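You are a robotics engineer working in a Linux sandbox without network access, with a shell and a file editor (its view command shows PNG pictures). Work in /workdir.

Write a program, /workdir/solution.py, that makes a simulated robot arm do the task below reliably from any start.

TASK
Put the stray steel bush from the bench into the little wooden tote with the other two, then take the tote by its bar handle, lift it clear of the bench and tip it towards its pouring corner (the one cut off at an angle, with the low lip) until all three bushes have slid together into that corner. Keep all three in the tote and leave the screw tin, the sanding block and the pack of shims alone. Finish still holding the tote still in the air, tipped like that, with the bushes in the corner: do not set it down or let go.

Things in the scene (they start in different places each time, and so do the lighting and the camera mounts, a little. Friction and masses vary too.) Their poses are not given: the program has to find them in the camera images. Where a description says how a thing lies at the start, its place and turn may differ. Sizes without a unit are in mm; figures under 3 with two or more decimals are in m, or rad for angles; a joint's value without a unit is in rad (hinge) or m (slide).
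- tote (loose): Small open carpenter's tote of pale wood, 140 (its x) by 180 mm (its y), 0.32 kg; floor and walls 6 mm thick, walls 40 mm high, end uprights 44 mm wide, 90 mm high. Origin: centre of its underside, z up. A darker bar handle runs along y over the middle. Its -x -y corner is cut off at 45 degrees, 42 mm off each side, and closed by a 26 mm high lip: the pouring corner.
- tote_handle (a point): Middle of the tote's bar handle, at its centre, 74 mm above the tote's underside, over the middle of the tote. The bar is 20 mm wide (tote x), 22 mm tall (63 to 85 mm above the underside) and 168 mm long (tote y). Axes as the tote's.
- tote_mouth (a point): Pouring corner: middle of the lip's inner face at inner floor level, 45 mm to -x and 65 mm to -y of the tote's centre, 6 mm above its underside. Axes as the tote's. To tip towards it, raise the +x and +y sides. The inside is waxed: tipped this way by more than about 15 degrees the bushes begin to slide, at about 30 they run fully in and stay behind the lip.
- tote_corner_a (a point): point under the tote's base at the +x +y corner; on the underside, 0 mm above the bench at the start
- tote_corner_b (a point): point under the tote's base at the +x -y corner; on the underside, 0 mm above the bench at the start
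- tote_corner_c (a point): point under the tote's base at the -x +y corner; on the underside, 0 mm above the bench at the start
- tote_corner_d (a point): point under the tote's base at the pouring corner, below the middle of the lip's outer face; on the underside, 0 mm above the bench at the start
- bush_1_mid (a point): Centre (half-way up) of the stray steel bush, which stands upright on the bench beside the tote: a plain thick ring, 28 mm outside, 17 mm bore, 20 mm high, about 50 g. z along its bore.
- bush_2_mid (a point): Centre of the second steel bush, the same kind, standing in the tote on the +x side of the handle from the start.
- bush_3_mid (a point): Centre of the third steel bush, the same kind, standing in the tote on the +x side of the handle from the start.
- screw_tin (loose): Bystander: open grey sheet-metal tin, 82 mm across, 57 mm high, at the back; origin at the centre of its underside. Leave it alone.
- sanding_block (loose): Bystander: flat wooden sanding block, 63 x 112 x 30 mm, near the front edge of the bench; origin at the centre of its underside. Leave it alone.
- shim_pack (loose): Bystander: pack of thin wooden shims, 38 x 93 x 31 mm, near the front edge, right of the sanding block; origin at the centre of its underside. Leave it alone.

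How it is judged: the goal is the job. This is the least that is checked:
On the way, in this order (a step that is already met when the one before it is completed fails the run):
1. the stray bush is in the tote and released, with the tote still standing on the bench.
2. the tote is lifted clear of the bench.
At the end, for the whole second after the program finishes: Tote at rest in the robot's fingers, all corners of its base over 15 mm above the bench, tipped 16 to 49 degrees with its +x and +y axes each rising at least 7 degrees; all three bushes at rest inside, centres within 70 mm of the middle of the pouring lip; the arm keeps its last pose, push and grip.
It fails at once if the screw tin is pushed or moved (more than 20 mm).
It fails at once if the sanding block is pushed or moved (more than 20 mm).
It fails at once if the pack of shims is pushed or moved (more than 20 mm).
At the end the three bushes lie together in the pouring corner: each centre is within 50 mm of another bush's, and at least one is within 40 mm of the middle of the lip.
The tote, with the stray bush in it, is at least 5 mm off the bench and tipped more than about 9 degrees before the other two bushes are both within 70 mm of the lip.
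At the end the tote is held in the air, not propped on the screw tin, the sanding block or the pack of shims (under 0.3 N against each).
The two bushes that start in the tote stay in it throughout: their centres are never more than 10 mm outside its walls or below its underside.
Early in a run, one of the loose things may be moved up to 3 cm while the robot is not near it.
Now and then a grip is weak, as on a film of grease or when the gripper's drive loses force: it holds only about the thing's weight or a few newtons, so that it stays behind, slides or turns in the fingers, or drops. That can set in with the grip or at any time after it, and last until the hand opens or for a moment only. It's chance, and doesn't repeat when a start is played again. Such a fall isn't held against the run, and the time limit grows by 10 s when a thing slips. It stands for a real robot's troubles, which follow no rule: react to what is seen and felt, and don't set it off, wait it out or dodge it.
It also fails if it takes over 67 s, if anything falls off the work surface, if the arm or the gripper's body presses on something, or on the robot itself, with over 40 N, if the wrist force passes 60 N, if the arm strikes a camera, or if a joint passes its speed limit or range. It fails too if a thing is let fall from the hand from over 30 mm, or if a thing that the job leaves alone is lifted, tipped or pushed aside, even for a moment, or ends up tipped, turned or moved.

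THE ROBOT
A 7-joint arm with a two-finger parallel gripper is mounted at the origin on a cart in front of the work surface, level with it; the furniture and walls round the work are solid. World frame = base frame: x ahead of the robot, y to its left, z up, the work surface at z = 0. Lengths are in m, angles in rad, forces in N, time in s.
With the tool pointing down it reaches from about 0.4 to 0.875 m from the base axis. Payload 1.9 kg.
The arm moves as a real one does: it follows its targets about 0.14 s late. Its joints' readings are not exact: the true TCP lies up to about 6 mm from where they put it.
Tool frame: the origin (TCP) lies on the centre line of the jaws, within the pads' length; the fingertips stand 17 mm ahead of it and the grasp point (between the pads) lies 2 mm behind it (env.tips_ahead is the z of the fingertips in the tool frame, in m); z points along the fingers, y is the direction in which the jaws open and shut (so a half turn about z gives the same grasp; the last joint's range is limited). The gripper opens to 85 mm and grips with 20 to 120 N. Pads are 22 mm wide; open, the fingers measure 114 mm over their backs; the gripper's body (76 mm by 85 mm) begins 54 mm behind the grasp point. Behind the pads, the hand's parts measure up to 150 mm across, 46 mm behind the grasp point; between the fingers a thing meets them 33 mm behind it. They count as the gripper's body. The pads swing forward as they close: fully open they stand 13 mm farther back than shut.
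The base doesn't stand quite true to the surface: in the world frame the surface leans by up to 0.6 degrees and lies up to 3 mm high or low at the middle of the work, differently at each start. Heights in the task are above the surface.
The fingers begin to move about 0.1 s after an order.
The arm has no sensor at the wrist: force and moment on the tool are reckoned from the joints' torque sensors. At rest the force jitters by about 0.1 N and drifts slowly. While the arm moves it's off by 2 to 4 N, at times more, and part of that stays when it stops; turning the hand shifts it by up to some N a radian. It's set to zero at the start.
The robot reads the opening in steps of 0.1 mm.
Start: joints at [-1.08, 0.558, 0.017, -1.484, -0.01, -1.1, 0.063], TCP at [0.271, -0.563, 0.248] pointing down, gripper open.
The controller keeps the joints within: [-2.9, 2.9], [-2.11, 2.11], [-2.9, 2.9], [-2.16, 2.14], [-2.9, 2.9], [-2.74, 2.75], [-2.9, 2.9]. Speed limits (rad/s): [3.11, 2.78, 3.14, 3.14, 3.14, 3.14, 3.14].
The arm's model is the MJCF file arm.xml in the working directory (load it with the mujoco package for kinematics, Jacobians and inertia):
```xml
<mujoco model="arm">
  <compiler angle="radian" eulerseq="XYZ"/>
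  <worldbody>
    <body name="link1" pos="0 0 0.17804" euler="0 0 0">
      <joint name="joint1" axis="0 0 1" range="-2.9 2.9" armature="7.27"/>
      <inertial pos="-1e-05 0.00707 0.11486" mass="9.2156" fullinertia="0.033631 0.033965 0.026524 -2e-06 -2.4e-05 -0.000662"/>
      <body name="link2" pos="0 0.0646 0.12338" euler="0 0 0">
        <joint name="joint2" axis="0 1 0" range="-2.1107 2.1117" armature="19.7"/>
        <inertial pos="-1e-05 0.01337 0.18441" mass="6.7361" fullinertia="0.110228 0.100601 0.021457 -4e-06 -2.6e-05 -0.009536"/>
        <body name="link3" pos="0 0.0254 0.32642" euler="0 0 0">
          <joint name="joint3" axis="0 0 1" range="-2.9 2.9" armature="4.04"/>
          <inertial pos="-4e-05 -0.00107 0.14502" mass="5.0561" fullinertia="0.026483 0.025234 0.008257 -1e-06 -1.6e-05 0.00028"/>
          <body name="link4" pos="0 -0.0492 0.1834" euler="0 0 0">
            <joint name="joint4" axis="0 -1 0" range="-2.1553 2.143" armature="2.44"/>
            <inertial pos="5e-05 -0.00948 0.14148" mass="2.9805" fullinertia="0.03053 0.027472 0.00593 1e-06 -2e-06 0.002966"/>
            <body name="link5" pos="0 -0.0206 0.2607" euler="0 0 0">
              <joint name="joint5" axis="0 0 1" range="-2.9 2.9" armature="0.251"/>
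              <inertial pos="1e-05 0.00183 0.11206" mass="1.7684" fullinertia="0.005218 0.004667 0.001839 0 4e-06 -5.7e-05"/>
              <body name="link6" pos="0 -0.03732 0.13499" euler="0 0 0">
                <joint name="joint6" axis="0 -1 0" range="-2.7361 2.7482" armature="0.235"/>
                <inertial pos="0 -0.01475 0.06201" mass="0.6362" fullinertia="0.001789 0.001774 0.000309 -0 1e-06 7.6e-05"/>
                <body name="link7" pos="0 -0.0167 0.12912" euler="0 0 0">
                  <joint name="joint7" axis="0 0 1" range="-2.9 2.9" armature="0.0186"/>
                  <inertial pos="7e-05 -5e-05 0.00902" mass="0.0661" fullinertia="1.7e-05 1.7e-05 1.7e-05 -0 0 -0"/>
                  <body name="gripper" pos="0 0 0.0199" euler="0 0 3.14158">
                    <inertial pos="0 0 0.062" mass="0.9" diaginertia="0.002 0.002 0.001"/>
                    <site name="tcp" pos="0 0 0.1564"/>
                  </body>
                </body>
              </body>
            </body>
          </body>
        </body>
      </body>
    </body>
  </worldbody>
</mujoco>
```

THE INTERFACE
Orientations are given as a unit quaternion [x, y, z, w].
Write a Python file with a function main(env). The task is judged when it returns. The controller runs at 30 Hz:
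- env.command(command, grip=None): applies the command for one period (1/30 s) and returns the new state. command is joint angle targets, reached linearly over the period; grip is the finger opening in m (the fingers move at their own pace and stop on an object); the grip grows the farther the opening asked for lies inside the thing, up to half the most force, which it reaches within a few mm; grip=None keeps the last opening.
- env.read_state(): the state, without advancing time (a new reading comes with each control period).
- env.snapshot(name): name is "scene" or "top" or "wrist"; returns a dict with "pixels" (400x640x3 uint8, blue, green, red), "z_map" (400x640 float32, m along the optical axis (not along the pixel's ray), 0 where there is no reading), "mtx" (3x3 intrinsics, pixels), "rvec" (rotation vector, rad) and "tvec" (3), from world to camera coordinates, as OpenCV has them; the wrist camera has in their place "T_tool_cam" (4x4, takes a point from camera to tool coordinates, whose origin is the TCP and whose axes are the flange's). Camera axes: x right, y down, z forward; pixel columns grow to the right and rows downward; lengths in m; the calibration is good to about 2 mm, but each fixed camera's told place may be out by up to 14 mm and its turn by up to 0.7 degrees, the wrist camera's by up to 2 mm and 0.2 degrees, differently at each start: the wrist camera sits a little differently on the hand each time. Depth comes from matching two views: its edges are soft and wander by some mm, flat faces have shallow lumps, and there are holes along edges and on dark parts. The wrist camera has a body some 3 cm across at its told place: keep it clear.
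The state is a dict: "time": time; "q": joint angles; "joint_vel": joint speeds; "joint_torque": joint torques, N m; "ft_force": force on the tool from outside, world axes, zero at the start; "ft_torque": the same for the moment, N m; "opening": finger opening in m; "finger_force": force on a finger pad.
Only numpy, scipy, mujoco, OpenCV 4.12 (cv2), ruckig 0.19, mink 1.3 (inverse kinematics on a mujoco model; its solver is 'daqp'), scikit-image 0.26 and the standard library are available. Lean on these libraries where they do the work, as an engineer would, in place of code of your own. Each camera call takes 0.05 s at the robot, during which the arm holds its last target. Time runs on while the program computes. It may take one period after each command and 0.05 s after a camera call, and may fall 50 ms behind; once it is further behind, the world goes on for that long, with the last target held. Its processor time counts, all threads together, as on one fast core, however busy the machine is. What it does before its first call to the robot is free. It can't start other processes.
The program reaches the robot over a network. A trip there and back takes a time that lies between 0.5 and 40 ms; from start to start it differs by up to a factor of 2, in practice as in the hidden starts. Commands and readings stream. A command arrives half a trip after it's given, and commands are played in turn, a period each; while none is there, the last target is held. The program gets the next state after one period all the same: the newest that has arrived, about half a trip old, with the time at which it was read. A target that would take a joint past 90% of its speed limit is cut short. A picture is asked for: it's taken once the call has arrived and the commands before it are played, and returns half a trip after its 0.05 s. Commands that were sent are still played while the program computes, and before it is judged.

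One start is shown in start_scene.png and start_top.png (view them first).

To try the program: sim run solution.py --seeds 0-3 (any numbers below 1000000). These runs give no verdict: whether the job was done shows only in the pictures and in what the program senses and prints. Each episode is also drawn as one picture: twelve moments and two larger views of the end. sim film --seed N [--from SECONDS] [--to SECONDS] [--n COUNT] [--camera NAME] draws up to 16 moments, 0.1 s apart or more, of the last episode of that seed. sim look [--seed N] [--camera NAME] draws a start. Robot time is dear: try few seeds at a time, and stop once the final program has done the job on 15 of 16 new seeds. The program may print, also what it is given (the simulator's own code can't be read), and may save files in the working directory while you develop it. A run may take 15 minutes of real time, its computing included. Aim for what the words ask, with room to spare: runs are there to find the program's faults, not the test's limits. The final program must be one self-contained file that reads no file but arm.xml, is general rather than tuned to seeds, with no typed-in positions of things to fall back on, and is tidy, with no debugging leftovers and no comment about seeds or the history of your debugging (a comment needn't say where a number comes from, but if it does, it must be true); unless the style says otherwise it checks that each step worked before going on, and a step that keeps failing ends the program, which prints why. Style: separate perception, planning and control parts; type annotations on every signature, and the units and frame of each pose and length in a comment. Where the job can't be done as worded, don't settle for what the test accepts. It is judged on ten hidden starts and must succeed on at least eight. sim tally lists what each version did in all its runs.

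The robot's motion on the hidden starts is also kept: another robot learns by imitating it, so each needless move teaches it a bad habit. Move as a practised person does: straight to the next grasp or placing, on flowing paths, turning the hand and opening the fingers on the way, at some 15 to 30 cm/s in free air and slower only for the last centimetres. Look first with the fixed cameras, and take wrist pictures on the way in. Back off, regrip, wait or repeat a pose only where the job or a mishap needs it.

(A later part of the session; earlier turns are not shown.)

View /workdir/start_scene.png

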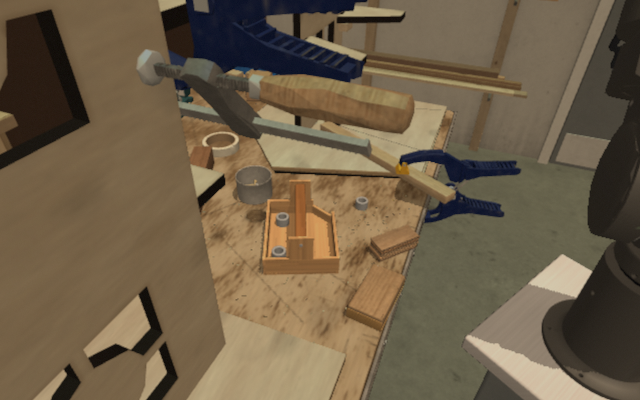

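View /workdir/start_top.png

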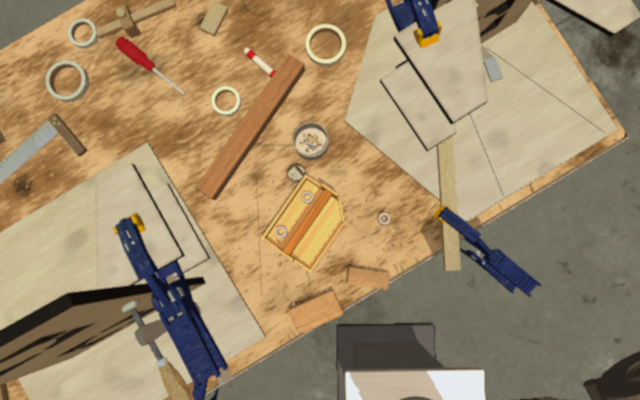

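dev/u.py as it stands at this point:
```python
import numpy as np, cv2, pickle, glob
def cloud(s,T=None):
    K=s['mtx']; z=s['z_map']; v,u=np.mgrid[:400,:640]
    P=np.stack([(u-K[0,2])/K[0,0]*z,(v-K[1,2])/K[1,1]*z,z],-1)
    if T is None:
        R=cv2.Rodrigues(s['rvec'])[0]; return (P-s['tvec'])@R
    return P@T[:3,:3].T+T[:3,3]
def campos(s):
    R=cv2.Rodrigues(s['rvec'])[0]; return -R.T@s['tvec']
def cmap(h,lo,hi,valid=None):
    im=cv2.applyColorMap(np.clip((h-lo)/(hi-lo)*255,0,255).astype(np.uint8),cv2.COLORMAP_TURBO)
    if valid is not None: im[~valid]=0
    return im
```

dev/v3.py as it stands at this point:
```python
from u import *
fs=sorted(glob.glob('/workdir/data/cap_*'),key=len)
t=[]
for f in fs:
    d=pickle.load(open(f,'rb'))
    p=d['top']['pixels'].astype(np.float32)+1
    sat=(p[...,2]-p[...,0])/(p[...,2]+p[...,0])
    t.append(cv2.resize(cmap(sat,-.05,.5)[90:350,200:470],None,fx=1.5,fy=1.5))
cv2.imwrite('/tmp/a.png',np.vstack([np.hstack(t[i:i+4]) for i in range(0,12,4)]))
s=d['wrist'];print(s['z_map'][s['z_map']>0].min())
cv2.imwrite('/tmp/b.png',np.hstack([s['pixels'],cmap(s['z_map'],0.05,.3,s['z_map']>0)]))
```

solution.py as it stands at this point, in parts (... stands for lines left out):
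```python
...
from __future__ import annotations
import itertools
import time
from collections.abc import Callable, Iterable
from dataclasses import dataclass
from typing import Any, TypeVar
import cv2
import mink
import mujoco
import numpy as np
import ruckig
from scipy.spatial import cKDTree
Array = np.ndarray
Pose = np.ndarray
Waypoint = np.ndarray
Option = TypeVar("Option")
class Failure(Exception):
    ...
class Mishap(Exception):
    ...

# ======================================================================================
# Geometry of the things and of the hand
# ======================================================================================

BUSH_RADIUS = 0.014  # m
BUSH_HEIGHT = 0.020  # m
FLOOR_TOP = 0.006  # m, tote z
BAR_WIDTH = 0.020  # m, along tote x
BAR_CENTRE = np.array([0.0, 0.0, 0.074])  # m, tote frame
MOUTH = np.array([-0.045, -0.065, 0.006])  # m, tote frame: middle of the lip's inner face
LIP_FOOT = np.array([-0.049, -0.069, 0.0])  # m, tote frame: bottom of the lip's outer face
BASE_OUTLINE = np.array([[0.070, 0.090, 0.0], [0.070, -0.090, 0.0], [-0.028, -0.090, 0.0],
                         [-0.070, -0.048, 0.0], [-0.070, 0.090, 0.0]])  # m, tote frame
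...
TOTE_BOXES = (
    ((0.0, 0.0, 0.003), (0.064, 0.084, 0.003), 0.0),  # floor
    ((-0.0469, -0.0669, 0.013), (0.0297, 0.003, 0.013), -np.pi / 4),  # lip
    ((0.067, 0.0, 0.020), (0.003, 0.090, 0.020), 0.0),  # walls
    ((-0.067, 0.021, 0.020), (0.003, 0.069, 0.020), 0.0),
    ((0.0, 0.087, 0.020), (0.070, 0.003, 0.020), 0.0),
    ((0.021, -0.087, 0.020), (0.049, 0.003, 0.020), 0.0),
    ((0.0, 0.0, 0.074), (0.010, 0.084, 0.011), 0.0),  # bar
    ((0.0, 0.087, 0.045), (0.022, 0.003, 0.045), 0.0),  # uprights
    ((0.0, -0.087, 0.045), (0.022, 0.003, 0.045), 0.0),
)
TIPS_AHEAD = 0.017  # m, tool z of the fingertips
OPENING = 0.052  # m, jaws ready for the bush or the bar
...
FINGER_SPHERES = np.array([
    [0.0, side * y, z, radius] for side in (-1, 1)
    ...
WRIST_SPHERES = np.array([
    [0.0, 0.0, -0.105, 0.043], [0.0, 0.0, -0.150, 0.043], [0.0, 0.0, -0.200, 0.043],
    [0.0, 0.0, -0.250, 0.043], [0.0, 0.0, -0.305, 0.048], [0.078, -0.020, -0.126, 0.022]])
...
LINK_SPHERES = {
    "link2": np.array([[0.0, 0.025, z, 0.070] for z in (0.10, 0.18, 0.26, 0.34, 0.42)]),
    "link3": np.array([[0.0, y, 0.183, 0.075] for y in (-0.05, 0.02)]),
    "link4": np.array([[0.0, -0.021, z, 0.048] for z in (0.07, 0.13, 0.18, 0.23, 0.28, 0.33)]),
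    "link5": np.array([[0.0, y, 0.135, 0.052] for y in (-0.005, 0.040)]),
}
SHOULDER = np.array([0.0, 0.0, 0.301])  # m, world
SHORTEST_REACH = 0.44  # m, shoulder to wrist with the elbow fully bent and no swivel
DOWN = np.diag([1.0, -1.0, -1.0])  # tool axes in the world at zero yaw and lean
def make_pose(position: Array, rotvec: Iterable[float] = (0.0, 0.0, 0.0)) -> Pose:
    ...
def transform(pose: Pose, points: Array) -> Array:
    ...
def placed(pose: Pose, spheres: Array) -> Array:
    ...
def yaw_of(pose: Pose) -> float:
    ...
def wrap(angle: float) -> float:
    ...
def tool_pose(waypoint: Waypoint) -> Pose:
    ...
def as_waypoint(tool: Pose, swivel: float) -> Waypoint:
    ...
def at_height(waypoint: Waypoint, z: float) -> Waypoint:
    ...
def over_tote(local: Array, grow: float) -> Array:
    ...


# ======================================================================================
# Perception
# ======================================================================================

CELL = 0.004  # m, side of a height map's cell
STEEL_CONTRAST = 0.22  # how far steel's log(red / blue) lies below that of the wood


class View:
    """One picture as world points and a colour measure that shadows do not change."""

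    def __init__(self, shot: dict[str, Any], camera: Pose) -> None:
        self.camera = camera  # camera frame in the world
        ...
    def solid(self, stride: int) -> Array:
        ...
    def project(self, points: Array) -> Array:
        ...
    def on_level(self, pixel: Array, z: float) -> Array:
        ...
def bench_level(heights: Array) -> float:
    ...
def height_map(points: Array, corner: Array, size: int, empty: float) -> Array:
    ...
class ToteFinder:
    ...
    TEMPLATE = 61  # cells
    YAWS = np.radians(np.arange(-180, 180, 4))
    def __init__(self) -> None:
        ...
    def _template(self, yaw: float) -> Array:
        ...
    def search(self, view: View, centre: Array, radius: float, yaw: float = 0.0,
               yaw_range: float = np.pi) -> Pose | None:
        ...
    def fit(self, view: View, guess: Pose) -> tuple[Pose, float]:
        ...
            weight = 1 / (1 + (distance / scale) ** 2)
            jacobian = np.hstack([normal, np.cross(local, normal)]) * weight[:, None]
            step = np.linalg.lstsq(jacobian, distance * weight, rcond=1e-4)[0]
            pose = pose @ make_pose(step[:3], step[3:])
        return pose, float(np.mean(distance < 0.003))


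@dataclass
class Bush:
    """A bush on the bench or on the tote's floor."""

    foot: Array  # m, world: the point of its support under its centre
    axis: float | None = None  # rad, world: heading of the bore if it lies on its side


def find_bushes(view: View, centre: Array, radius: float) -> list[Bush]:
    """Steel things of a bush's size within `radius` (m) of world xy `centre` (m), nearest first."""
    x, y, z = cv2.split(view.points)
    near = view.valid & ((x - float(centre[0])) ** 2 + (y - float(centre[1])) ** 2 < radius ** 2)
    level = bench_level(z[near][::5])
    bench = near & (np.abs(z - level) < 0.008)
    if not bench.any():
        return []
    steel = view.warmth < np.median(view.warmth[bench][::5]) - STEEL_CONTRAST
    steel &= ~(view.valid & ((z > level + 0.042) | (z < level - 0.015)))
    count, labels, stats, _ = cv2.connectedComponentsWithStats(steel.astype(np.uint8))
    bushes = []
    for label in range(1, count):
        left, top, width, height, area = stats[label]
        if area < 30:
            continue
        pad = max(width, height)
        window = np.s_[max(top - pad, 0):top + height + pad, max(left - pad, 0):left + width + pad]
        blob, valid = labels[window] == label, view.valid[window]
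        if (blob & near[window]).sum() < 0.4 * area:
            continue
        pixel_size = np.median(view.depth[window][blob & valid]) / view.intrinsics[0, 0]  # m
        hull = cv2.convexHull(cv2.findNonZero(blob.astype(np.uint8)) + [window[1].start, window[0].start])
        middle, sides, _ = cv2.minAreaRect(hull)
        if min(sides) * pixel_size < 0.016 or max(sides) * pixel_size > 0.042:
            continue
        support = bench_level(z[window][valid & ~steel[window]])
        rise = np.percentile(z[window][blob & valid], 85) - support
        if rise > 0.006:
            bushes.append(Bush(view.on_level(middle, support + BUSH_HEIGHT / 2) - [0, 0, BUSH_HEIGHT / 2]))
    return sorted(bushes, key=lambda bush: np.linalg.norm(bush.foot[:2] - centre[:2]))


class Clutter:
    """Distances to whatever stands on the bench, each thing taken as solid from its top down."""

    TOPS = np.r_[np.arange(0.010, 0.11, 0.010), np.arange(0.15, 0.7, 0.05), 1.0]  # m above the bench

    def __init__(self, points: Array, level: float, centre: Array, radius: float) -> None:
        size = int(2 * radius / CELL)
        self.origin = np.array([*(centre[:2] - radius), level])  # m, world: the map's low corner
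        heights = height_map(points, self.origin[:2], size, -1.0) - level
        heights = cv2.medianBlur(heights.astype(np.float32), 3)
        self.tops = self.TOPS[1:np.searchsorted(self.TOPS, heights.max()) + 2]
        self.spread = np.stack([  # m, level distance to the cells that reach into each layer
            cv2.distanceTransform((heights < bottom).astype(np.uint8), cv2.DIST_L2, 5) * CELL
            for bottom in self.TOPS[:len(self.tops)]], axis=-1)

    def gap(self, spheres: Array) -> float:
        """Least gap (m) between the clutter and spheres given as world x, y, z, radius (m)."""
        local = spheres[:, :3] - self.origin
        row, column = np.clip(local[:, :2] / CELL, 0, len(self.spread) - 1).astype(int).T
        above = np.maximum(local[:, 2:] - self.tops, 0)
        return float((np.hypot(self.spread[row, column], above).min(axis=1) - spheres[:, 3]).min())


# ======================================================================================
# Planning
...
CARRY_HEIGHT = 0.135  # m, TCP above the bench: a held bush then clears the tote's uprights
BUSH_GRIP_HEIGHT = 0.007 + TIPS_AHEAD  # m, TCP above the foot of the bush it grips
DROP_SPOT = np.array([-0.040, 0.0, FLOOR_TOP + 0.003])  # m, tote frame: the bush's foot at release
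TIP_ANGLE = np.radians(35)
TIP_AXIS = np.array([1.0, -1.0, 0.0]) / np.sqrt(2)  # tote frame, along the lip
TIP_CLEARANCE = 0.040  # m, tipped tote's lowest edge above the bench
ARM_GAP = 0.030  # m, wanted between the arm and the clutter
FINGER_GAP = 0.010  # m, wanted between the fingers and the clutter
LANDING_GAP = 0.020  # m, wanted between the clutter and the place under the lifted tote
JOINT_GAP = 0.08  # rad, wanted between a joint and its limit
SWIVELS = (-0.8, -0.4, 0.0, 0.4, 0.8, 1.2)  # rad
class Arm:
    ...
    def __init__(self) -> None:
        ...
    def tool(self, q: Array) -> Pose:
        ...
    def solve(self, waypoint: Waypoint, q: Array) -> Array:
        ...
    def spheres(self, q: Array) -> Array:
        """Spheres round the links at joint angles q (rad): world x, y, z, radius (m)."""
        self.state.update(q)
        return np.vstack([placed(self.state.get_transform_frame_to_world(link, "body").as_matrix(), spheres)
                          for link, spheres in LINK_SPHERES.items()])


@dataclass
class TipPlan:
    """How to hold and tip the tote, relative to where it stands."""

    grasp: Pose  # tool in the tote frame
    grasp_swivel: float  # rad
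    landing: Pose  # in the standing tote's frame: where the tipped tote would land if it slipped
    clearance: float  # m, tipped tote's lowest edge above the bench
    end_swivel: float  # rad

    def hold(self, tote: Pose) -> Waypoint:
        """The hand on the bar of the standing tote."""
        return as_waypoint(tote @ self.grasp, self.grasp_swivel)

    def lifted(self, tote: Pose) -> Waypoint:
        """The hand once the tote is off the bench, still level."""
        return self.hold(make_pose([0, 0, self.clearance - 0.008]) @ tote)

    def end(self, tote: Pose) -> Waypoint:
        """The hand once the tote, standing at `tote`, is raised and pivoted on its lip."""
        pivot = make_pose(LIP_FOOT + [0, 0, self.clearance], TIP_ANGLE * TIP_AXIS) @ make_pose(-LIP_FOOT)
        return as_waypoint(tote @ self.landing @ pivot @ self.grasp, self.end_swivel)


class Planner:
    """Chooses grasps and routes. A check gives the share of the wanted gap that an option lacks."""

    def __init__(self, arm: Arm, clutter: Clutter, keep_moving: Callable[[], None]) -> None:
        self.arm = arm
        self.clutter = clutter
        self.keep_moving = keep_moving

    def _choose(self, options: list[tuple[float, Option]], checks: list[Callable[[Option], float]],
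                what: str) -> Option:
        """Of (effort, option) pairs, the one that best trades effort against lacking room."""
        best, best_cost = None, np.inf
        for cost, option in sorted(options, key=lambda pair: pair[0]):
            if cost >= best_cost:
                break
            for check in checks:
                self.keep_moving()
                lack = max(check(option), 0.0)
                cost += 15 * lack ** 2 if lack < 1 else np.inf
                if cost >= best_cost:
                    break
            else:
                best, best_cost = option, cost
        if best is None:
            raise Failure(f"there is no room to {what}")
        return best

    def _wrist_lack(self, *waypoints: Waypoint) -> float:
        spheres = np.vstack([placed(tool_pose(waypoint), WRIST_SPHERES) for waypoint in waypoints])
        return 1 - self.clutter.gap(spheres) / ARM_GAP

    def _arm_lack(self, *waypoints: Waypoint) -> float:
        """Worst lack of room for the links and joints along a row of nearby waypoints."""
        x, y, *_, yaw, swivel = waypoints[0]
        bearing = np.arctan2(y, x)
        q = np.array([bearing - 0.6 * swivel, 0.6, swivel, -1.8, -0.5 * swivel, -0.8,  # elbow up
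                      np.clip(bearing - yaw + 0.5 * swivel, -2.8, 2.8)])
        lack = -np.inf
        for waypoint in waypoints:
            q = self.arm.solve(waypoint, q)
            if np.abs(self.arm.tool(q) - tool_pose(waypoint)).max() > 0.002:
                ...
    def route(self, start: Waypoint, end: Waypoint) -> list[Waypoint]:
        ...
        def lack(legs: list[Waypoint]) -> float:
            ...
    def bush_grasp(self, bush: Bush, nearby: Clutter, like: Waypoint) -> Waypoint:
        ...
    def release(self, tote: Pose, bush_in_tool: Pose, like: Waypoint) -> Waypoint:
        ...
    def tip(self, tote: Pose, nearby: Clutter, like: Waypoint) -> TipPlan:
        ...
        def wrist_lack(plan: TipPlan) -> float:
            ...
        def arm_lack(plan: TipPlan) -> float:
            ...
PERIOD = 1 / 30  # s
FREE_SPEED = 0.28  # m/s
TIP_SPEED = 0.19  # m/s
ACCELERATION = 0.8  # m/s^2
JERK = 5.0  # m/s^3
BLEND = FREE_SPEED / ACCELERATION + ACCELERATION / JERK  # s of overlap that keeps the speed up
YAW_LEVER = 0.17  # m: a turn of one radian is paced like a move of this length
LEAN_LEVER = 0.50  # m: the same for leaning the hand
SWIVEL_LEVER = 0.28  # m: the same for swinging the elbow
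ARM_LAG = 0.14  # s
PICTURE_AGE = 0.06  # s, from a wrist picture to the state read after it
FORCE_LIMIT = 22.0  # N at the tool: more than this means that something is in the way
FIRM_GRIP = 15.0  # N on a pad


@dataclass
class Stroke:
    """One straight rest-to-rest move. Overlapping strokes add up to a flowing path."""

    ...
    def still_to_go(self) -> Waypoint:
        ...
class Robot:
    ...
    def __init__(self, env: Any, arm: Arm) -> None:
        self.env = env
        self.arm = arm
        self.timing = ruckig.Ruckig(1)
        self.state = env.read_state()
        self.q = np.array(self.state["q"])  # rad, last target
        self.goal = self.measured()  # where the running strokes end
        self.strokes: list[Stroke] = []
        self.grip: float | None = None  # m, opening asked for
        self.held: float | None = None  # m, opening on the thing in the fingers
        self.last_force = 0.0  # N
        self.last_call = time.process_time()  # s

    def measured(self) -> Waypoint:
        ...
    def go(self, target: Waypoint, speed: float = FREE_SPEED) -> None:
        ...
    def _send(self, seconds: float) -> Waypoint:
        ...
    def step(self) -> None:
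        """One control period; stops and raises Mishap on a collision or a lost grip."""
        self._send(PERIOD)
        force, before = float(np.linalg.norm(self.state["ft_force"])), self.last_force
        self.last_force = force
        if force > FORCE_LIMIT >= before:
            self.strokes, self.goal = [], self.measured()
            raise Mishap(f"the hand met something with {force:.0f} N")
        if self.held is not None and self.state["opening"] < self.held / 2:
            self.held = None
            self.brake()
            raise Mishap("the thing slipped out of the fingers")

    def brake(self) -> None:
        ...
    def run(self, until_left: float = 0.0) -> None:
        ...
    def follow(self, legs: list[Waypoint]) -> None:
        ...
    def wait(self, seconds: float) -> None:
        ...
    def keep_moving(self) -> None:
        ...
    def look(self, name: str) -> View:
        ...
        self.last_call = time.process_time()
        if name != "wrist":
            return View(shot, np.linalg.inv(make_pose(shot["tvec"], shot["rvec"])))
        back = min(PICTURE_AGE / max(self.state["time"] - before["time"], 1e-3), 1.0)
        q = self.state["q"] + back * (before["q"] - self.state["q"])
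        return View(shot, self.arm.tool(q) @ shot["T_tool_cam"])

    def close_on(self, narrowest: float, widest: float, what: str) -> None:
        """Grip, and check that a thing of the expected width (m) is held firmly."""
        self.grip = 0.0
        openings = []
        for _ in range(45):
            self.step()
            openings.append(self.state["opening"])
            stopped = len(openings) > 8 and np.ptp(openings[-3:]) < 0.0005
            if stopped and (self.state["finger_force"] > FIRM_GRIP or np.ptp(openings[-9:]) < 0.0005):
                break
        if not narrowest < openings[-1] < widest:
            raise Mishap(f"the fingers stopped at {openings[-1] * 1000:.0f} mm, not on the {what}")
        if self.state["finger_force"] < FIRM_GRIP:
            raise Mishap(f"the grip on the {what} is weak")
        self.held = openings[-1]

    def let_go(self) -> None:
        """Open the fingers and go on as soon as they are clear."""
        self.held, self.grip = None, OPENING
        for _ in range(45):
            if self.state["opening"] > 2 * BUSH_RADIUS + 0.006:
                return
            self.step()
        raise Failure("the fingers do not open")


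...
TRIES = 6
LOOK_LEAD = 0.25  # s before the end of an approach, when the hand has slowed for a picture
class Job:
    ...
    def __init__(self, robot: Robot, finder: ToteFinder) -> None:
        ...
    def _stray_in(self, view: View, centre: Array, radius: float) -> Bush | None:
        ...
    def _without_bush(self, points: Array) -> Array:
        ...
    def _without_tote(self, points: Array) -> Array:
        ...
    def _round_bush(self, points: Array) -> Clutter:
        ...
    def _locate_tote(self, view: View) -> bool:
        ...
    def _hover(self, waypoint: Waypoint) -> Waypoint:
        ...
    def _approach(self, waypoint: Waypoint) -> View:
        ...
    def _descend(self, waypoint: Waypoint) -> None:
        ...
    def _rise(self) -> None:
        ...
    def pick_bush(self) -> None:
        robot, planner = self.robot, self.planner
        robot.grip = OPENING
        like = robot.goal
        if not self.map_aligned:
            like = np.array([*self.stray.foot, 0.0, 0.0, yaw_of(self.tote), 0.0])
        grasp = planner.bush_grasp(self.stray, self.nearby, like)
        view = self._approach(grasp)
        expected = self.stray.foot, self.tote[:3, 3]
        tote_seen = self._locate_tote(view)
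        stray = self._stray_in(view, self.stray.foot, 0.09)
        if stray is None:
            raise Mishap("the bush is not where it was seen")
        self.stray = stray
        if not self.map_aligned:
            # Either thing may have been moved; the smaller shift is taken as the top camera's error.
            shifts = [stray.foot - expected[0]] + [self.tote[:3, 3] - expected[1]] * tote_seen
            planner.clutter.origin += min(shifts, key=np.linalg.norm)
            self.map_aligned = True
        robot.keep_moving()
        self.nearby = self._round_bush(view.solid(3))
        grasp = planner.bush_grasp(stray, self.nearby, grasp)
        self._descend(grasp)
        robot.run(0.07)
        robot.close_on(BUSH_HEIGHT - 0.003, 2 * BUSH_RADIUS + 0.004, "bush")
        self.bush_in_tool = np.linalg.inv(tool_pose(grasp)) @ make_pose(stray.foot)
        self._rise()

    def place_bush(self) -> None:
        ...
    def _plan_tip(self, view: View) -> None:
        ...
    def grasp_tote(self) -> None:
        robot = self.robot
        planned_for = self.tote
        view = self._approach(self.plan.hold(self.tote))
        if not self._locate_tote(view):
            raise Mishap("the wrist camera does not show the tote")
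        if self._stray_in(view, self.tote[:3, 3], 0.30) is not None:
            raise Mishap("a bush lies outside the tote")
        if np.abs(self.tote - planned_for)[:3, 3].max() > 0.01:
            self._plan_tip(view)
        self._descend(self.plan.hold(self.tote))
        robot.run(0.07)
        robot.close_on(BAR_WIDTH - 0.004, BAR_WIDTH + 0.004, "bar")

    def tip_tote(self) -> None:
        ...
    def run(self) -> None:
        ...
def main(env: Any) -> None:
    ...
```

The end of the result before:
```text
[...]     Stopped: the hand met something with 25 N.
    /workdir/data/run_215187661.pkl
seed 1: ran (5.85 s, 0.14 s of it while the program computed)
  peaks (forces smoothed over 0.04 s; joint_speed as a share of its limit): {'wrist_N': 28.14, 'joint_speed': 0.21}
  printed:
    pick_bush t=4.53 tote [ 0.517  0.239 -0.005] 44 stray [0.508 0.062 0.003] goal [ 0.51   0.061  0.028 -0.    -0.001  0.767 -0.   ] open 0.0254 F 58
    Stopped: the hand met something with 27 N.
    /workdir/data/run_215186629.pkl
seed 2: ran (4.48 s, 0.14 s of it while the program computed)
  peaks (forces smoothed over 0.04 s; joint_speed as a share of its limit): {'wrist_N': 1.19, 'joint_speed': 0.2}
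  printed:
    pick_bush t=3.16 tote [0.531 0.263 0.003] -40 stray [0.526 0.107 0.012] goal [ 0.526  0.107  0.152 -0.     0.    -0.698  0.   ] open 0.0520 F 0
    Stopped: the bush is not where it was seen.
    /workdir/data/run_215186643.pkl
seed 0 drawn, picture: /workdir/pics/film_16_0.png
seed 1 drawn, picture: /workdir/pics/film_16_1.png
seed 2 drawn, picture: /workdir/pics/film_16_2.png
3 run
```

```bash
cd /workdir; cat > dev/ld.py <<'E'
import sys,os; os.chdir('/workdir'); sys.path.insert(0,'/workdir'); sys.path.insert(0,'/workdir/dev')
from u import *; import solution as S, time
np.set_printoptions(precision=4,suppress=True,linewidth=200)
cv2.setNumThreads(1)
arm=S.Arm();F=S.ToteFinder()
def load(n): return pickle.load(open(n if '/' in n else 'data/run_%s.pkl'%n,'rb'))
def view(sh):
    n,s,a,b,i=sh
    if n!='wrist': return S.View(s,np.linalg.inv(S.make_pose(s['tvec'],s['rvec'])))
    back=min(S.PICTURE_AGE/max(b['time']-a['time'],1e-3),1);q=b['q']+back*(a['q']-b['q'])
    v=S.View(s,arm.tool(q)@s['T_tool_cam']);v.tool=arm.tool(q);return v
def trace(log,t0,t1,k=1):
    for q,g,st,c in log[::k]:
        if t0<=st['time']<=t1: print('%.2f'%st['time'],arm.tool(q)[:3,3],arm.tool(st['q'])[:3,3],g,'%.4f %.0f'%(st['opening'],st['finger_force']),st['ft_force'].round(1),'cpu %.3f'%c)
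E
cat > /tmp/t.py <<'E'
import sys; sys.path.insert(0,'/workdir/dev')
from ld import *
ims=[]
for n in('215187661','215186629','215186643'):
    log,shots=load(n)
    if n!='215186643':trace(log,3.7,9)
    v=view(shots[1]);print([b.foot for b in S.find_bushes(v,np.array([.5,.1]),.3)])
    ims.append(np.hstack([shots[1][1]['pixels'],cmap(v.warmth,-.1,1.),cmap(v.points[...,2],-.01,.06,v.valid)]))
cv2.imwrite('/tmp/a.png',np.vstack(ims))
E
python /tmp/t.py; sim film --seed 1 --from 3.8 --to 4.8 --n 6 --camera wrist
```

View /tmp/a.png

```text
3.71 [0.4723 0.1013 0.0636] [0.4785 0.1026 0.1035] 0.052 0.0520 0 [-1.8  0.5  0.5] cpu 0.000
3.74 [0.4723 0.1013 0.0566] [0.4784 0.1026 0.0956] 0.052 0.0520 0 [-2.4  1.  -0. ] cpu 0.000
3.77 [0.4723 0.1013 0.0503] [0.4783 0.1025 0.0875] 0.052 0.0520 0 [-1.8 -0.2  0.4] cpu 0.000
3.81 [0.4723 0.1013 0.0449] [0.4781 0.1025 0.0795] 0.052 0.0520 0 [-1.8 -0.4  0.1] cpu 0.000
3.84 [0.4723 0.1013 0.0404] [0.4778 0.1024 0.0717] 0.052 0.0520 0 [-2.2 -0.2  0.4] cpu 0.001
3.88 [0.4723 0.1013 0.0368] [0.4776 0.1024 0.0642] 0.052 0.0520 0 [-2.2  0.1  0. ] cpu 0.000
3.91 [0.4723 0.1013 0.034 ] [0.4772 0.1023 0.0573] 0.052 0.0520 0 [-1.6  0.6 -0.1] cpu 0.000
3.94 [0.4723 0.1013 0.0322] [0.4769 0.1022 0.0511] 0.052 0.0520 0 [-2.7  0.9 -0.1] cpu 0.000
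3.98 [0.4723 0.1013 0.0311] [0.4766 0.1021 0.0458] 0.052 0.0520 0 [-2.2  0.7 -0.2] cpu 0.001
4.01 [0.4723 0.1013 0.0305] [0.4763 0.102  0.0413] 0.052 0.0520 0 [-2.1  1.4  0.2] cpu 0.000
4.04 [0.4723 0.1013 0.0303] [0.4759 0.1019 0.0376] 0.0 0.0520 0 [-2.1  1.7  0.1] cpu 0.000
4.08 [0.4723 0.1013 0.0303] [0.4754 0.1017 0.0349] 0.0 0.0520 0 [-2.2  1.8  0.1] cpu 0.000
4.11 [0.4723 0.1013 0.0303] [0.4748 0.1016 0.033 ] 0.0 0.0520 0 [-1.9  1.5  0.2] cpu 0.001
4.14 [0.4723 0.1013 0.0303] [0.4744 0.1015 0.0319] 0.0 0.0514 0 [-1.7  1.2  0.1] cpu 0.000
4.17 [0.4723 0.1013 0.0303] [0.4742 0.1014 0.0313] 0.0 0.0473 0 [-1.6  1.7  0.2] cpu 0.000
4.21 [0.4723 0.1013 0.0303] [0.4741 0.1014 0.0312] 0.0 0.0424 0 [-1.5  1.6  0.5] cpu 0.000
4.24 [0.4723 0.1013 0.0303] [0.474  0.1014 0.0311] 0.0 0.0375 0 [-1.4  1.5  0.7] cpu 0.001
4.28 [0.4723 0.1013 0.0303] [0.4739 0.1013 0.031 ] 0.0 0.0325 0 [-1.1  1.6  0.6] cpu 0.000
4.31 [0.4723 0.1013 0.0303] [0.4738 0.1013 0.031 ] 0.0 0.0275 1 [-1.2  1.2  0.6] cpu 0.000
4.34 [0.4723 0.1013 0.0303] [0.4738 0.1013 0.0311] 0.0 0.0247 59 [-4.   0.8 20.7] cpu 0.000
4.38 [0.4723 0.1013 0.0303] [0.4738 0.1013 0.0311] 0.0 0.0247 59 [-3.   2.9 24.9] cpu 0.001
[array([0.4723, 0.1013, 0.0063]), array([0.5419, 0.2332, 0.0148]), array([0.5749, 0.2555, 0.0154])]
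3.73 [0.5083 0.0618 0.0964] [0.5022 0.0668 0.1209] 0.052 0.0520 0 [0.1 8.3 0.4] cpu 0.000
3.76 [0.5084 0.0618 0.0891] [0.5042 0.0648 0.1168] 0.052 0.0520 0 [ 0.   8.6 -0.3] cpu 0.000
3.79 [0.5084 0.0618 0.0815] [0.5059 0.0634 0.1119] 0.052 0.0520 0 [-0.7  8.3  0.2] cpu 0.001
3.83 [0.5084 0.0618 0.0739] [0.5076 0.0625 0.1065] 0.052 0.0520 0 [-0.4  8.3 -0.6] cpu 0.000
3.86 [0.5084 0.0618 0.0663] [0.5094 0.0621 0.1006] 0.052 0.0520 0 [-0.6  7.5  1.2] cpu 0.000
3.89 [0.5084 0.0618 0.0591] [0.5113 0.062  0.0944] 0.052 0.0520 0 [-0.4  7.5  2.4] cpu 0.000
3.92 [0.5084 0.0618 0.0523] [0.5133 0.0622 0.0879] 0.052 0.0520 0 [0.7 7.3 2.5] cpu 0.000
3.96 [0.5084 0.0618 0.0463] [0.5148 0.0624 0.081 ] 0.052 0.0520 0 [0.3 7.4 2.3] cpu 0.000
3.99 [0.5084 0.0618 0.041 ] [0.5154 0.0624 0.0738] 0.052 0.0520 0 [-0.3  7.   1.4] cpu 0.000
4.03 [0.5084 0.0618 0.0366] [0.5153 0.0624 0.0664] 0.052 0.0520 0 [-1.1  7.2  0.8] cpu 0.000
4.06 [0.5084 0.0618 0.0331] [0.5149 0.0623 0.0593] 0.052 0.0520 0 [0.  7.6 0.1] cpu 0.000
4.09 [0.5084 0.0618 0.0305] [0.5145 0.0623 0.0527] 0.052 0.0520 0 [ 0.4  8.2 -1. ] cpu 0.000
4.12 [0.5084 0.0618 0.0288] [0.5142 0.0622 0.0467] 0.052 0.0520 0 [ 0.5  7.1 -0.3] cpu 0.000
4.16 [0.5084 0.0618 0.0278] [0.5138 0.0621 0.0415] 0.052 0.0520 0 [0.5 7.6 0.1] cpu 0.000
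4.19 [0.5084 0.0618 0.0273] [0.5134 0.0621 0.0371] 0.052 0.0520 0 [0.8 7.  0.1] cpu 0.000
4.22 [0.5084 0.0618 0.0271] [0.5127 0.0619 0.0335] 0.0 0.0520 0 [ 0.7  7.1 -0.5] cpu 0.000
4.26 [0.5084 0.0618 0.0271] [0.5119 0.0618 0.0309] 0.0 0.0520 0 [0.5 6.9 0.1] cpu 0.000
4.29 [0.5084 0.0618 0.0271] [0.5112 0.0616 0.0291] 0.0 0.0520 0 [-0.   7.8  0.3] cpu 0.001
4.33 [0.5084 0.0618 0.0271] [0.5107 0.0615 0.0282] 0.0 0.0514 0 [-0.1  7.7  0.2] cpu 0.000
4.36 [0.5084 0.0618 0.0271] [0.5104 0.0615 0.0278] 0.0 0.0473 0 [-0.2  8.  -0.1] cpu 0.001
4.39 [0.5084 0.0618 0.0271] [0.5103 0.0615 0.0277] 0.0 0.0424 0 [-0.2  7.8  0.3] cpu 0.000
4.42 [0.5084 0.0618 0.0271] [0.5101 0.0614 0.0275] 0.0 0.0375 0 [-0.1  7.4  0.2] cpu 0.000
4.46 [0.5084 0.0618 0.0271] [0.5099 0.0614 0.0274] 0.0 0.0325 1 [-1.2  8.5  1.3] cpu 0.000
4.49 [0.5084 0.0618 0.0271] [0.5097 0.0613 0.0274] 0.0 0.0276 15 [-1.1  8.2  8.8] cpu 0.000
4.53 [0.5084 0.0618 0.0271] [0.5098 0.0614 0.0275] 0.0 0.0254 58 [-3.6  8.2 25.4] cpu 0.000
[array([0.5084, 0.0618, 0.0031])]
[array([0.5309, 0.1146, 0.0016]), array([0.5378, 0.2214, 0.0093]), array([0.5901, 0.2806, 0.0099]), array([0.7433, 0.1835, 0.0256])]
picture: /workdir/pics/part_1_1.png
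```

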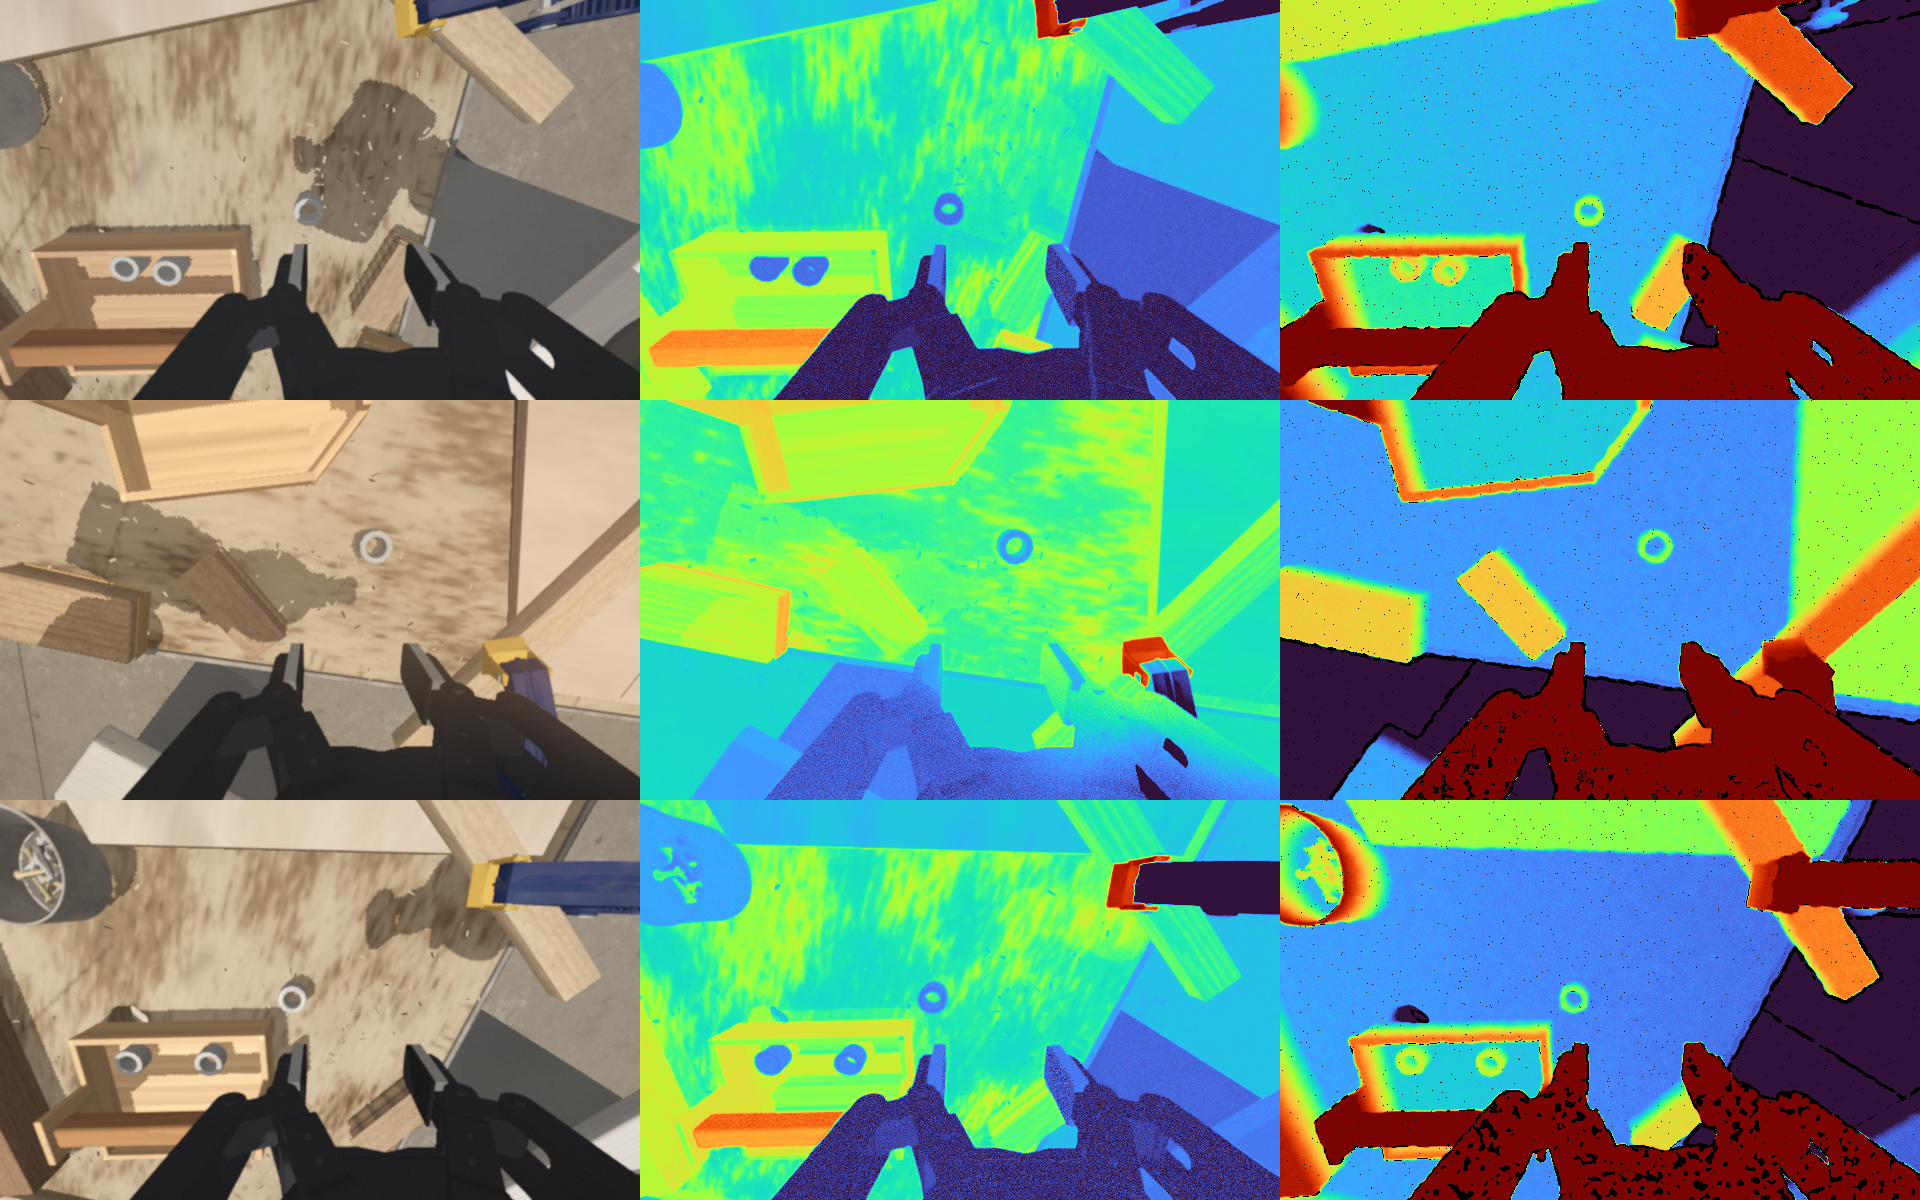

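```bash
cd /workdir; cat > /tmp/t.py <<'E'
import sys; sys.path.insert(0,'/workdir/dev')
from ld import *
for n in('215187661','215186629','data/explore.pkl'):
    log,shots=load(n)
    ts=np.array([l[2]['time'] for l in log]);Q=np.array([l[2]['q'] for l in log]);C=np.array([l[0] for l in log])
    tt=np.arange(ts[0],ts[-1],1/120)
    # command timeline with holds
    T=np.c_[ts-1/30+1e-4,ts].ravel();CC=np.stack([np.r_[C[:1],C[:-1]],C],1).reshape(-1,7)
    T=np.maximum.accumulate(T)
    E=[]
    for j in range(7):
        errs=[np.interp(ts-l,T,CC[:,j])-Q[:,j] for l in np.arange(.05,.3,.005)]
        k=np.argmin([np.std(e) for e in errs]);print('j%d lag %.3f rms %.4f |'%(j+1,.05+k*.005,np.std(errs[k])),end=' ')
        E.append(Q[:,j]-np.interp(ts-.15,T,CC[:,j]))
    print()
    if n=='215187661':
        E=np.array(E).T
        for i in range(84,len(ts),2): print('%.2f'%ts[i],E[i]*1000,log[i][2]['joint_vel'][[1,3,5]])
E
python /tmp/t.py
```

```text
j1 lag 0.160 rms 0.0009 | j2 lag 0.170 rms 0.0026 | j3 lag 0.295 rms 0.0015 | j4 lag 0.170 rms 0.0051 | j5 lag 0.295 rms 0.0022 | j6 lag 0.160 rms 0.0024 | j7 lag 0.155 rms 0.0014 | 
3.14 [ -7.7301  -8.2354   4.9384 -14.1429  -4.903    5.1224  -7.8587] [ 0.1201  0.1395 -0.0009]
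3.21 [ -4.6601  -5.9349   4.0702 -10.8803  -3.6654   4.2942  -5.2398] [ 0.0669  0.1054 -0.0449]
3.27 [-0.5459 -3.3439  2.334  -6.0559 -2.8339  2.632  -0.4961] [ 0.0584  0.0942 -0.0177]
3.34 [-3.1185 -3.9918  1.1848 -6.268  -2.088   3.0438 -2.1849] [ 0.0568  0.0456 -0.0029]
3.41 [-2.8749 -2.5778  0.9128 -4.3177 -1.557  -0.5449 -1.9057] [0.0695 0.0017 0.0387]
3.48 [-1.9068 -1.4254  0.6239  1.1591 -1.1359 -0.3141 -1.1816] [0.1261 0.0003 0.2487]
3.54 [-1.2119 -1.8342  0.3503  7.1443 -0.9456  1.2781 -0.564 ] [ 0.2207 -0.0375  0.3487]
3.61 [-0.9675 -2.5841  0.2558  9.3399 -0.9405  0.7789 -0.2479] [ 0.3149 -0.1157  0.4294]
3.67 [-0.9512 -3.6218  0.2474  9.6929 -0.9387 -1.41   -0.1038] [ 0.3922 -0.1312  0.5105]
3.74 [-0.9546 -4.4869  0.2482 10.034  -0.9319 -3.9074 -0.0534] [ 0.4404 -0.1244  0.5412]
3.81 [-0.9515 -4.7762  0.2603 10.2302 -0.9285 -6.1691 -0.0314] [ 0.4508 -0.0995  0.5204]
3.88 [-0.9612 -4.5743  0.2649 10.1741 -0.933  -8.1326 -0.0233] [ 0.4141 -0.0805  0.4579]
3.94 [-0.9688 -3.7295  0.2745  9.8463 -0.9355 -9.2908 -0.0222] [ 0.3389 -0.0514  0.3578]
4.01 [-0.9656 -2.2579  0.2851  9.321  -0.941  -9.1114 -0.0179] [ 0.2377 -0.0413  0.256 ]
4.08 [-0.9711 -1.0648  0.2868  7.5771 -0.9484 -7.6617 -0.0235] [ 0.1276 -0.0479  0.15  ]
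4.14 [-0.9613 -0.4496  0.2793  5.337  -0.9531 -5.555  -0.0166] [ 0.0406 -0.0309  0.0769]
4.21 [-0.9521 -0.6748  0.2706  3.6797 -0.9511 -3.1835 -0.0176] [-0.0019 -0.0189  0.0359]
4.28 [-0.9514 -0.7073  0.2718  2.6515 -0.9439 -1.5862 -0.0112] [-0.0001 -0.013   0.0134]
4.34 [-0.8946 -1.1389  0.0978  2.1144 -0.3729 -1.1584 -0.0269] [ 0.0076  0.0071 -0.004 ]
j1 lag 0.160 rms 0.0016 | j2 lag 0.165 rms 0.0030 | j3 lag 0.295 rms 0.0017 | j4 lag 0.165 rms 0.0052 | j5 lag 0.295 rms 0.0023 | j6 lag 0.160 rms 0.0023 | j7 lag 0.155 rms 0.0015 | 
j1 lag 0.160 rms 0.0032 | j2 lag 0.175 rms 0.0021 | j3 lag 0.195 rms 0.0032 | j4 lag 0.165 rms 0.0034 | j5 lag 0.210 rms 0.0038 | j6 lag 0.160 rms 0.0013 | j7 lag 0.155 rms 0.0063 |
```

```bash
cd /workdir; python - <<'E'
s=open('solution.py').read()
def rep(a,b):
    global s
    assert s.count(a)==1,(s.count(a),a); s=s.replace(a,b)
a=s.index('@dataclass\nclass Bush:');b=s.index('class Clutter:')
s=s[:a]+'''@dataclass
class Bush:
    """A bush on the bench or on the tote's floor."""

    foot: Array  # m, world: the point of its support under its centre
    axis: float | None  # rad, world: heading of the bore if it lies on its side
    match: float  # overlap of its outline with the one seen, 0 to 1


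def fit_bush(view: View, hull: Array, support: float, rise: float) -> Bush:
    """The bush whose outline best fits a convex hull (pixels); it rises `rise` from z = `support` (m)."""
    moments = cv2.moments(hull)
    middle = np.array([moments["m10"], moments["m01"]]) / moments["m00"]
    fits = []
    for axis in [None, *np.radians(np.arange(0, 180, 15))] if rise > 0.021 else [None]:
        half = np.array([0, 0, BUSH_HEIGHT / 2 if axis is None else BUSH_RADIUS])
        turn = np.zeros(3) if axis is None else np.pi / 2 * np.array([-np.sin(axis), np.cos(axis), 0])
        centre = view.on_level(middle, support + half[2])
        outline = cv2.convexHull(view.project(transform(make_pose(centre, turn), BUSH_RIMS)).astype(np.float32))
        shared = cv2.intersectConvexConvex(outline, hull)[0]
        fits.append(Bush(centre - half, axis, shared / (cv2.contourArea(outline) + moments["m00"] - shared)))
    return max(fits[1:] if rise > 0.025 else fits, key=lambda bush: bush.match)


def find_bushes(view: View, centre: Array, radius: float) -> list[Bush]:
    """Bushes within `radius` (m) of world xy `centre` (m), nearest first."""
    x, y, z = cv2.split(view.points)
    near = view.valid & ((x - float(centre[0])) ** 2 + (y - float(centre[1])) ** 2 < radius ** 2)
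    level = bench_level(z[near][::5])
    bench = near & (np.abs(z - level) < 0.008)
    if not bench.any():
        return []
    wood = np.median(view.warmth[bench][::5])
    low = ~(view.valid & ((z > level + 0.042) | (z < level - 0.015)))
    metres_per_pixel = np.median(view.depth[bench][::5]) / view.intrinsics[0, 0]
    found = []
    for contrast in STEEL_CONTRASTS:
        steel = (low & (view.warmth < wood - contrast)).astype(np.uint8)
        _, labels, stats, _ = cv2.connectedComponentsWithStats(steel)
        extent = stats[:, 2:4] * metres_per_pixel
        for label in np.flatnonzero((extent.min(axis=1) > 0.016) & (extent.max(axis=1) < 0.06)):
            left, top, width, height, area = stats[label]
            window = np.s_[max(top - height, 0):top + 2 * height, max(left - width, 0):left + 2 * width]
            blob, valid = labels[window] == label, view.valid[window]
            if (blob & near[window]).sum() < 0.4 * area:
                continue
            support = bench_level(z[window][valid & ~blob])
            rise = np.percentile(z[window][blob & valid], 85) - support
            if 0.006 < rise < 0.034 and abs(support - level) < 0.015:
                pixels = cv2.findNonZero(blob.astype(np.uint8)) + [window[1].start, window[0].start]
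                hull = cv2.convexHull((pixels + PIXEL_EDGES).reshape(-1, 2).astype(np.float32))
                found.append(fit_bush(view, hull, support, rise))
    bushes: list[Bush] = []
    for bush in sorted(found, key=lambda bush: -bush.match):
        if bush.match > 0.7 and all(np.linalg.norm(bush.foot - other.foot) > 0.018 for other in bushes):
            bushes.append(bush)
    return sorted(bushes, key=lambda bush: np.linalg.norm(bush.foot[:2] - centre[:2]))


'''+s[b:]
rep('''STEEL_CONTRAST = 0.22  # how far steel's log(red / blue) lies below that of the wood
''','''STEEL_CONTRASTS = (0.10, 0.15, 0.21, 0.28)  # trial drops in log(red / blue) from wood to steel
PIXEL_EDGES = np.array([[0.5, 0.0], [-0.5, 0.0], [0.0, 0.5], [0.0, -0.5]])  # pixels
''')
rep('''FLOOR_TOP = ''','''BUSH_RIMS = np.array([[BUSH_RADIUS * np.cos(angle), BUSH_RADIUS * np.sin(angle), end * BUSH_HEIGHT / 2]
                      for angle in np.radians(np.arange(0, 360, 15)) for end in (-1, 1)])  # m, from its centre
FLOOR_TOP = ''')
rep('''        if self.held is not None and self.state["opening"] < self.held / 2:
            self.held = None
''','''        if self.holding and self._empty():
            self.holding = False
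''')
rep('''        self.held: float | None = None  # m, opening on the thing in the fingers
''','''        self.holding = False
        self.least_opening = 0.0  # m: the fingers only get this close if the thing is gone
''')
a=s.index('    def close_on(');b=s.index('    def let_go')
s=s[:a]+'''    def _empty(self) -> bool:
        return self.state["opening"] < self.least_opening and self.state["finger_force"] < FIRM_GRIP

    def close_on(self, width: float, squeeze: float, what: str) -> None:
        """Ask for an opening `squeeze` (m) under the thing's `width` (m), and check the grip."""
        self.grip = width - squeeze
        self.least_opening = max(self.grip + 0.0004, width - 0.008)
        openings = []
        for _ in range(45):
            self.step()
            openings.append(self.state["opening"])
            steady = 2 if self.state["finger_force"] > FIRM_GRIP else 9  # periods
            if len(openings) > 9 and np.ptp(openings[-steady:]) < 0.0005:
                break
        if self._empty() or openings[-1] > width + 0.004:
            raise Mishap(f"the fingers stopped at {openings[-1] * 1000:.0f} mm, not on the {what}")
        if self.state["finger_force"] < FIRM_GRIP:
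            raise Mishap(f"the grip on the {what} is weak")
        self.holding = True

'''+s[b:]
rep("self.held, self.grip = None, OPENING","self.holding, self.grip = False, OPENING")
rep('FIRM_GRIP = 15.0','FIRM_GRIP = 10.0')
rep('''robot.close_on(BUSH_HEIGHT - 0.003, 2 * BUSH_RADIUS + 0.004, "bush")''','''end_on = stray.axis is not None and abs(np.sin(grasp[5] - stray.axis)) > 0.7
        robot.close_on(BUSH_HEIGHT if end_on else 2 * BUSH_RADIUS, BUSH_SQUEEZE, "bush")''')
rep('''robot.close_on(BAR_WIDTH - 0.004, BAR_WIDTH + 0.004, "bar")''','''robot.close_on(BAR_WIDTH, BAR_WIDTH, "bar")''')
rep('TRIES = 6\n','TRIES = 6\nBUSH_SQUEEZE = 0.003  # m: a full grip would flex the fingers and press the bush into the bench\n')
open('solution.py','w').write(s)
E
cat > dev/tb.py <<'E'
import sys; sys.path.insert(0,'/workdir/dev')
from ld import *
def show(v,c,r,tag):
    t=time.process_time();B=S.find_bushes(v,c,r);print(tag,'%.3f'%(time.process_time()-t),[(tuple(b.foot.round(3).tolist()),b.axis and round(b.axis,2),round(b.match,2)) for b in B])
for f in sorted(glob.glob('/workdir/data/cap_*'),key=len):
    s=pickle.load(open(f,'rb'))['top'];show(view(('top',s,0,0,0)),np.array([.53,.25]),.4,'top')
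for n in('215187661','215186629','215186643','data/explore.pkl'):
    for sh in load(n)[1]:
        if sh[0]=='wrist': show(view(sh),np.array([.5,.09]),.09,n);show(view(sh),np.array([.53,.25]),.3,'   ')
E
OMP_NUM_THREADS=1 python dev/tb.py
```

```text
top 0.015 [((0.546, 0.224, 0.021), None, 0.95), ((0.598, 0.284, 0.018), None, 0.91), ((0.525, 0.108, 0.013), None, 0.92)]
top 0.014 [((0.54, 0.215, -0.004), None, 0.96), ((0.584, 0.293, -0.002), None, 0.96), ((0.493, 0.017, -0.007), None, 0.96)]
top 0.014 [((0.566, 0.282, 0.008), None, 0.9), ((0.593, 0.189, 0.009), None, 0.9), ((0.478, 0.058, 0.001), None, 0.95)]
top 0.014 [((0.546, 0.231, 0.019), None, 0.94), ((0.581, 0.25, 0.018), None, 0.92), ((0.475, 0.102, 0.005), None, 0.93)]
top 0.013 [((0.503, 0.301, -0.003), None, 0.93), ((0.584, 0.226, 0.001), None, 0.94), ((0.474, 0.094, -0.007), None, 0.94)]
top 0.016 [((0.557, 0.273, 0.002), None, 0.93), ((0.593, 0.343, -0.0), None, 0.95), ((0.444, 0.033, -0.009), None, 0.95)]
top 0.014 [((0.551, 0.165, 0.003), None, 0.95), ((0.646, 0.22, 0.003), None, 0.94), ((0.577, 0.042, -0.007), None, 0.94)]
top 0.014 [((0.495, 0.245, 0.007), None, 0.94), ((0.453, 0.199, 0.007), None, 0.93), ((0.431, 0.065, 0.001), None, 0.93)]
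top 0.013 [((0.517, 0.244, 0.011), None, 0.93), ((0.552, 0.315, 0.009), None, 0.94), ((0.515, 0.105, 0.003), None, 0.94)]
top 0.014 [((0.621, 0.235, -0.004), None, 0.95), ((0.553, 0.154, -0.005), None, 0.92), ((0.478, -0.039, -0.008), None, 0.95)]
top 0.015 [((0.496, 0.251, 0.021), None, 0.95), ((0.516, 0.18, 0.021), None, 0.97), ((0.545, 0.065, 0.016), None, 0.94)]
top 0.016 [((0.563, 0.274, 0.023), None, 0.95), ((0.534, 0.354, 0.024), None, 0.95), ((0.497, 0.149, 0.013), None, 0.94)]
215187661 0.008 [((0.472, 0.101, 0.006), None, 0.95)]
    0.014 [((0.542, 0.233, 0.015), None, 0.82), ((0.472, 0.101, 0.006), None, 0.95)]
215186629 0.008 [((0.508, 0.063, 0.003), None, 0.94)]
    0.009 [((0.508, 0.063, 0.003), None, 0.94)]
215186643 0.009 [((0.531, 0.114, 0.002), None, 0.94)]
    0.015 [((0.538, 0.221, 0.009), None, 0.89), ((0.591, 0.281, 0.01), None, 0.87), ((0.531, 0.114, 0.002), None, 0.94)]
data/explore.pkl 0.008 [((0.487, 0.076, 0.004), None, 0.94)]
    0.009 [((0.487, 0.076, 0.004), None, 0.94)]
data/explore.pkl 0.008 [((0.51, 0.064, 0.004), None, 0.92)]
    0.012 [((0.51, 0.064, 0.004), None, 0.93)]
data/explore.pkl 0.008 [((0.509, 0.067, 0.003), None, 0.94)]
    0.009 [((0.509, 0.067, 0.003), None, 0.95)]
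data/explore.pkl 0.008 [((0.508, 0.066, 0.003), None, 0.95)]
    0.011 [((0.508, 0.066, 0.003), None, 0.95)]
data/explore.pkl 0.009 [((0.508, 0.065, 0.003), None, 0.93)]
    0.014 [((0.508, 0.065, 0.003), None, 0.94)]
data/explore.pkl 0.008 [((0.508, 0.066, 0.003), None, 0.93)]
    0.015 [((0.508, 0.066, 0.003), None, 0.94)]
data/explore.pkl 0.008 [((0.506, 0.063, 0.003), None, 0.92)]
    0.014 [((0.517, 0.282, 0.01), None, 0.83), ((0.598, 0.206, 0.01), None, 0.83), ((0.506, 0.063, 0.003), None, 0.93)]
data/explore.pkl 0.007 []
    0.013 [((0.515, 0.282, 0.01), None, 0.9), ((0.597, 0.205, 0.009), None, 0.81)]
data/explore.pkl 0.005 []
    0.017 [((0.515, 0.282, 0.01), None, 0.91), ((0.597, 0.205, 0.009), None, 0.74)]
data/explore.pkl 0.010 [((0.509, 0.067, 0.002), None, 0.91)]
    0.016 [((0.515, 0.286, 0.01), None, 0.86), ((0.597, 0.21, 0.009), None, 0.93), ((0.509, 0.067, 0.002), None, 0.92)]
data/explore.pkl 0.010 [((0.508, 0.067, 0.002), None, 0.91)]
    0.015 [((0.516, 0.286, 0.01), None, 0.86), ((0.598, 0.211, 0.009), None, 0.93), ((0.509, 0.067, 0.002), None, 0.92)]
```

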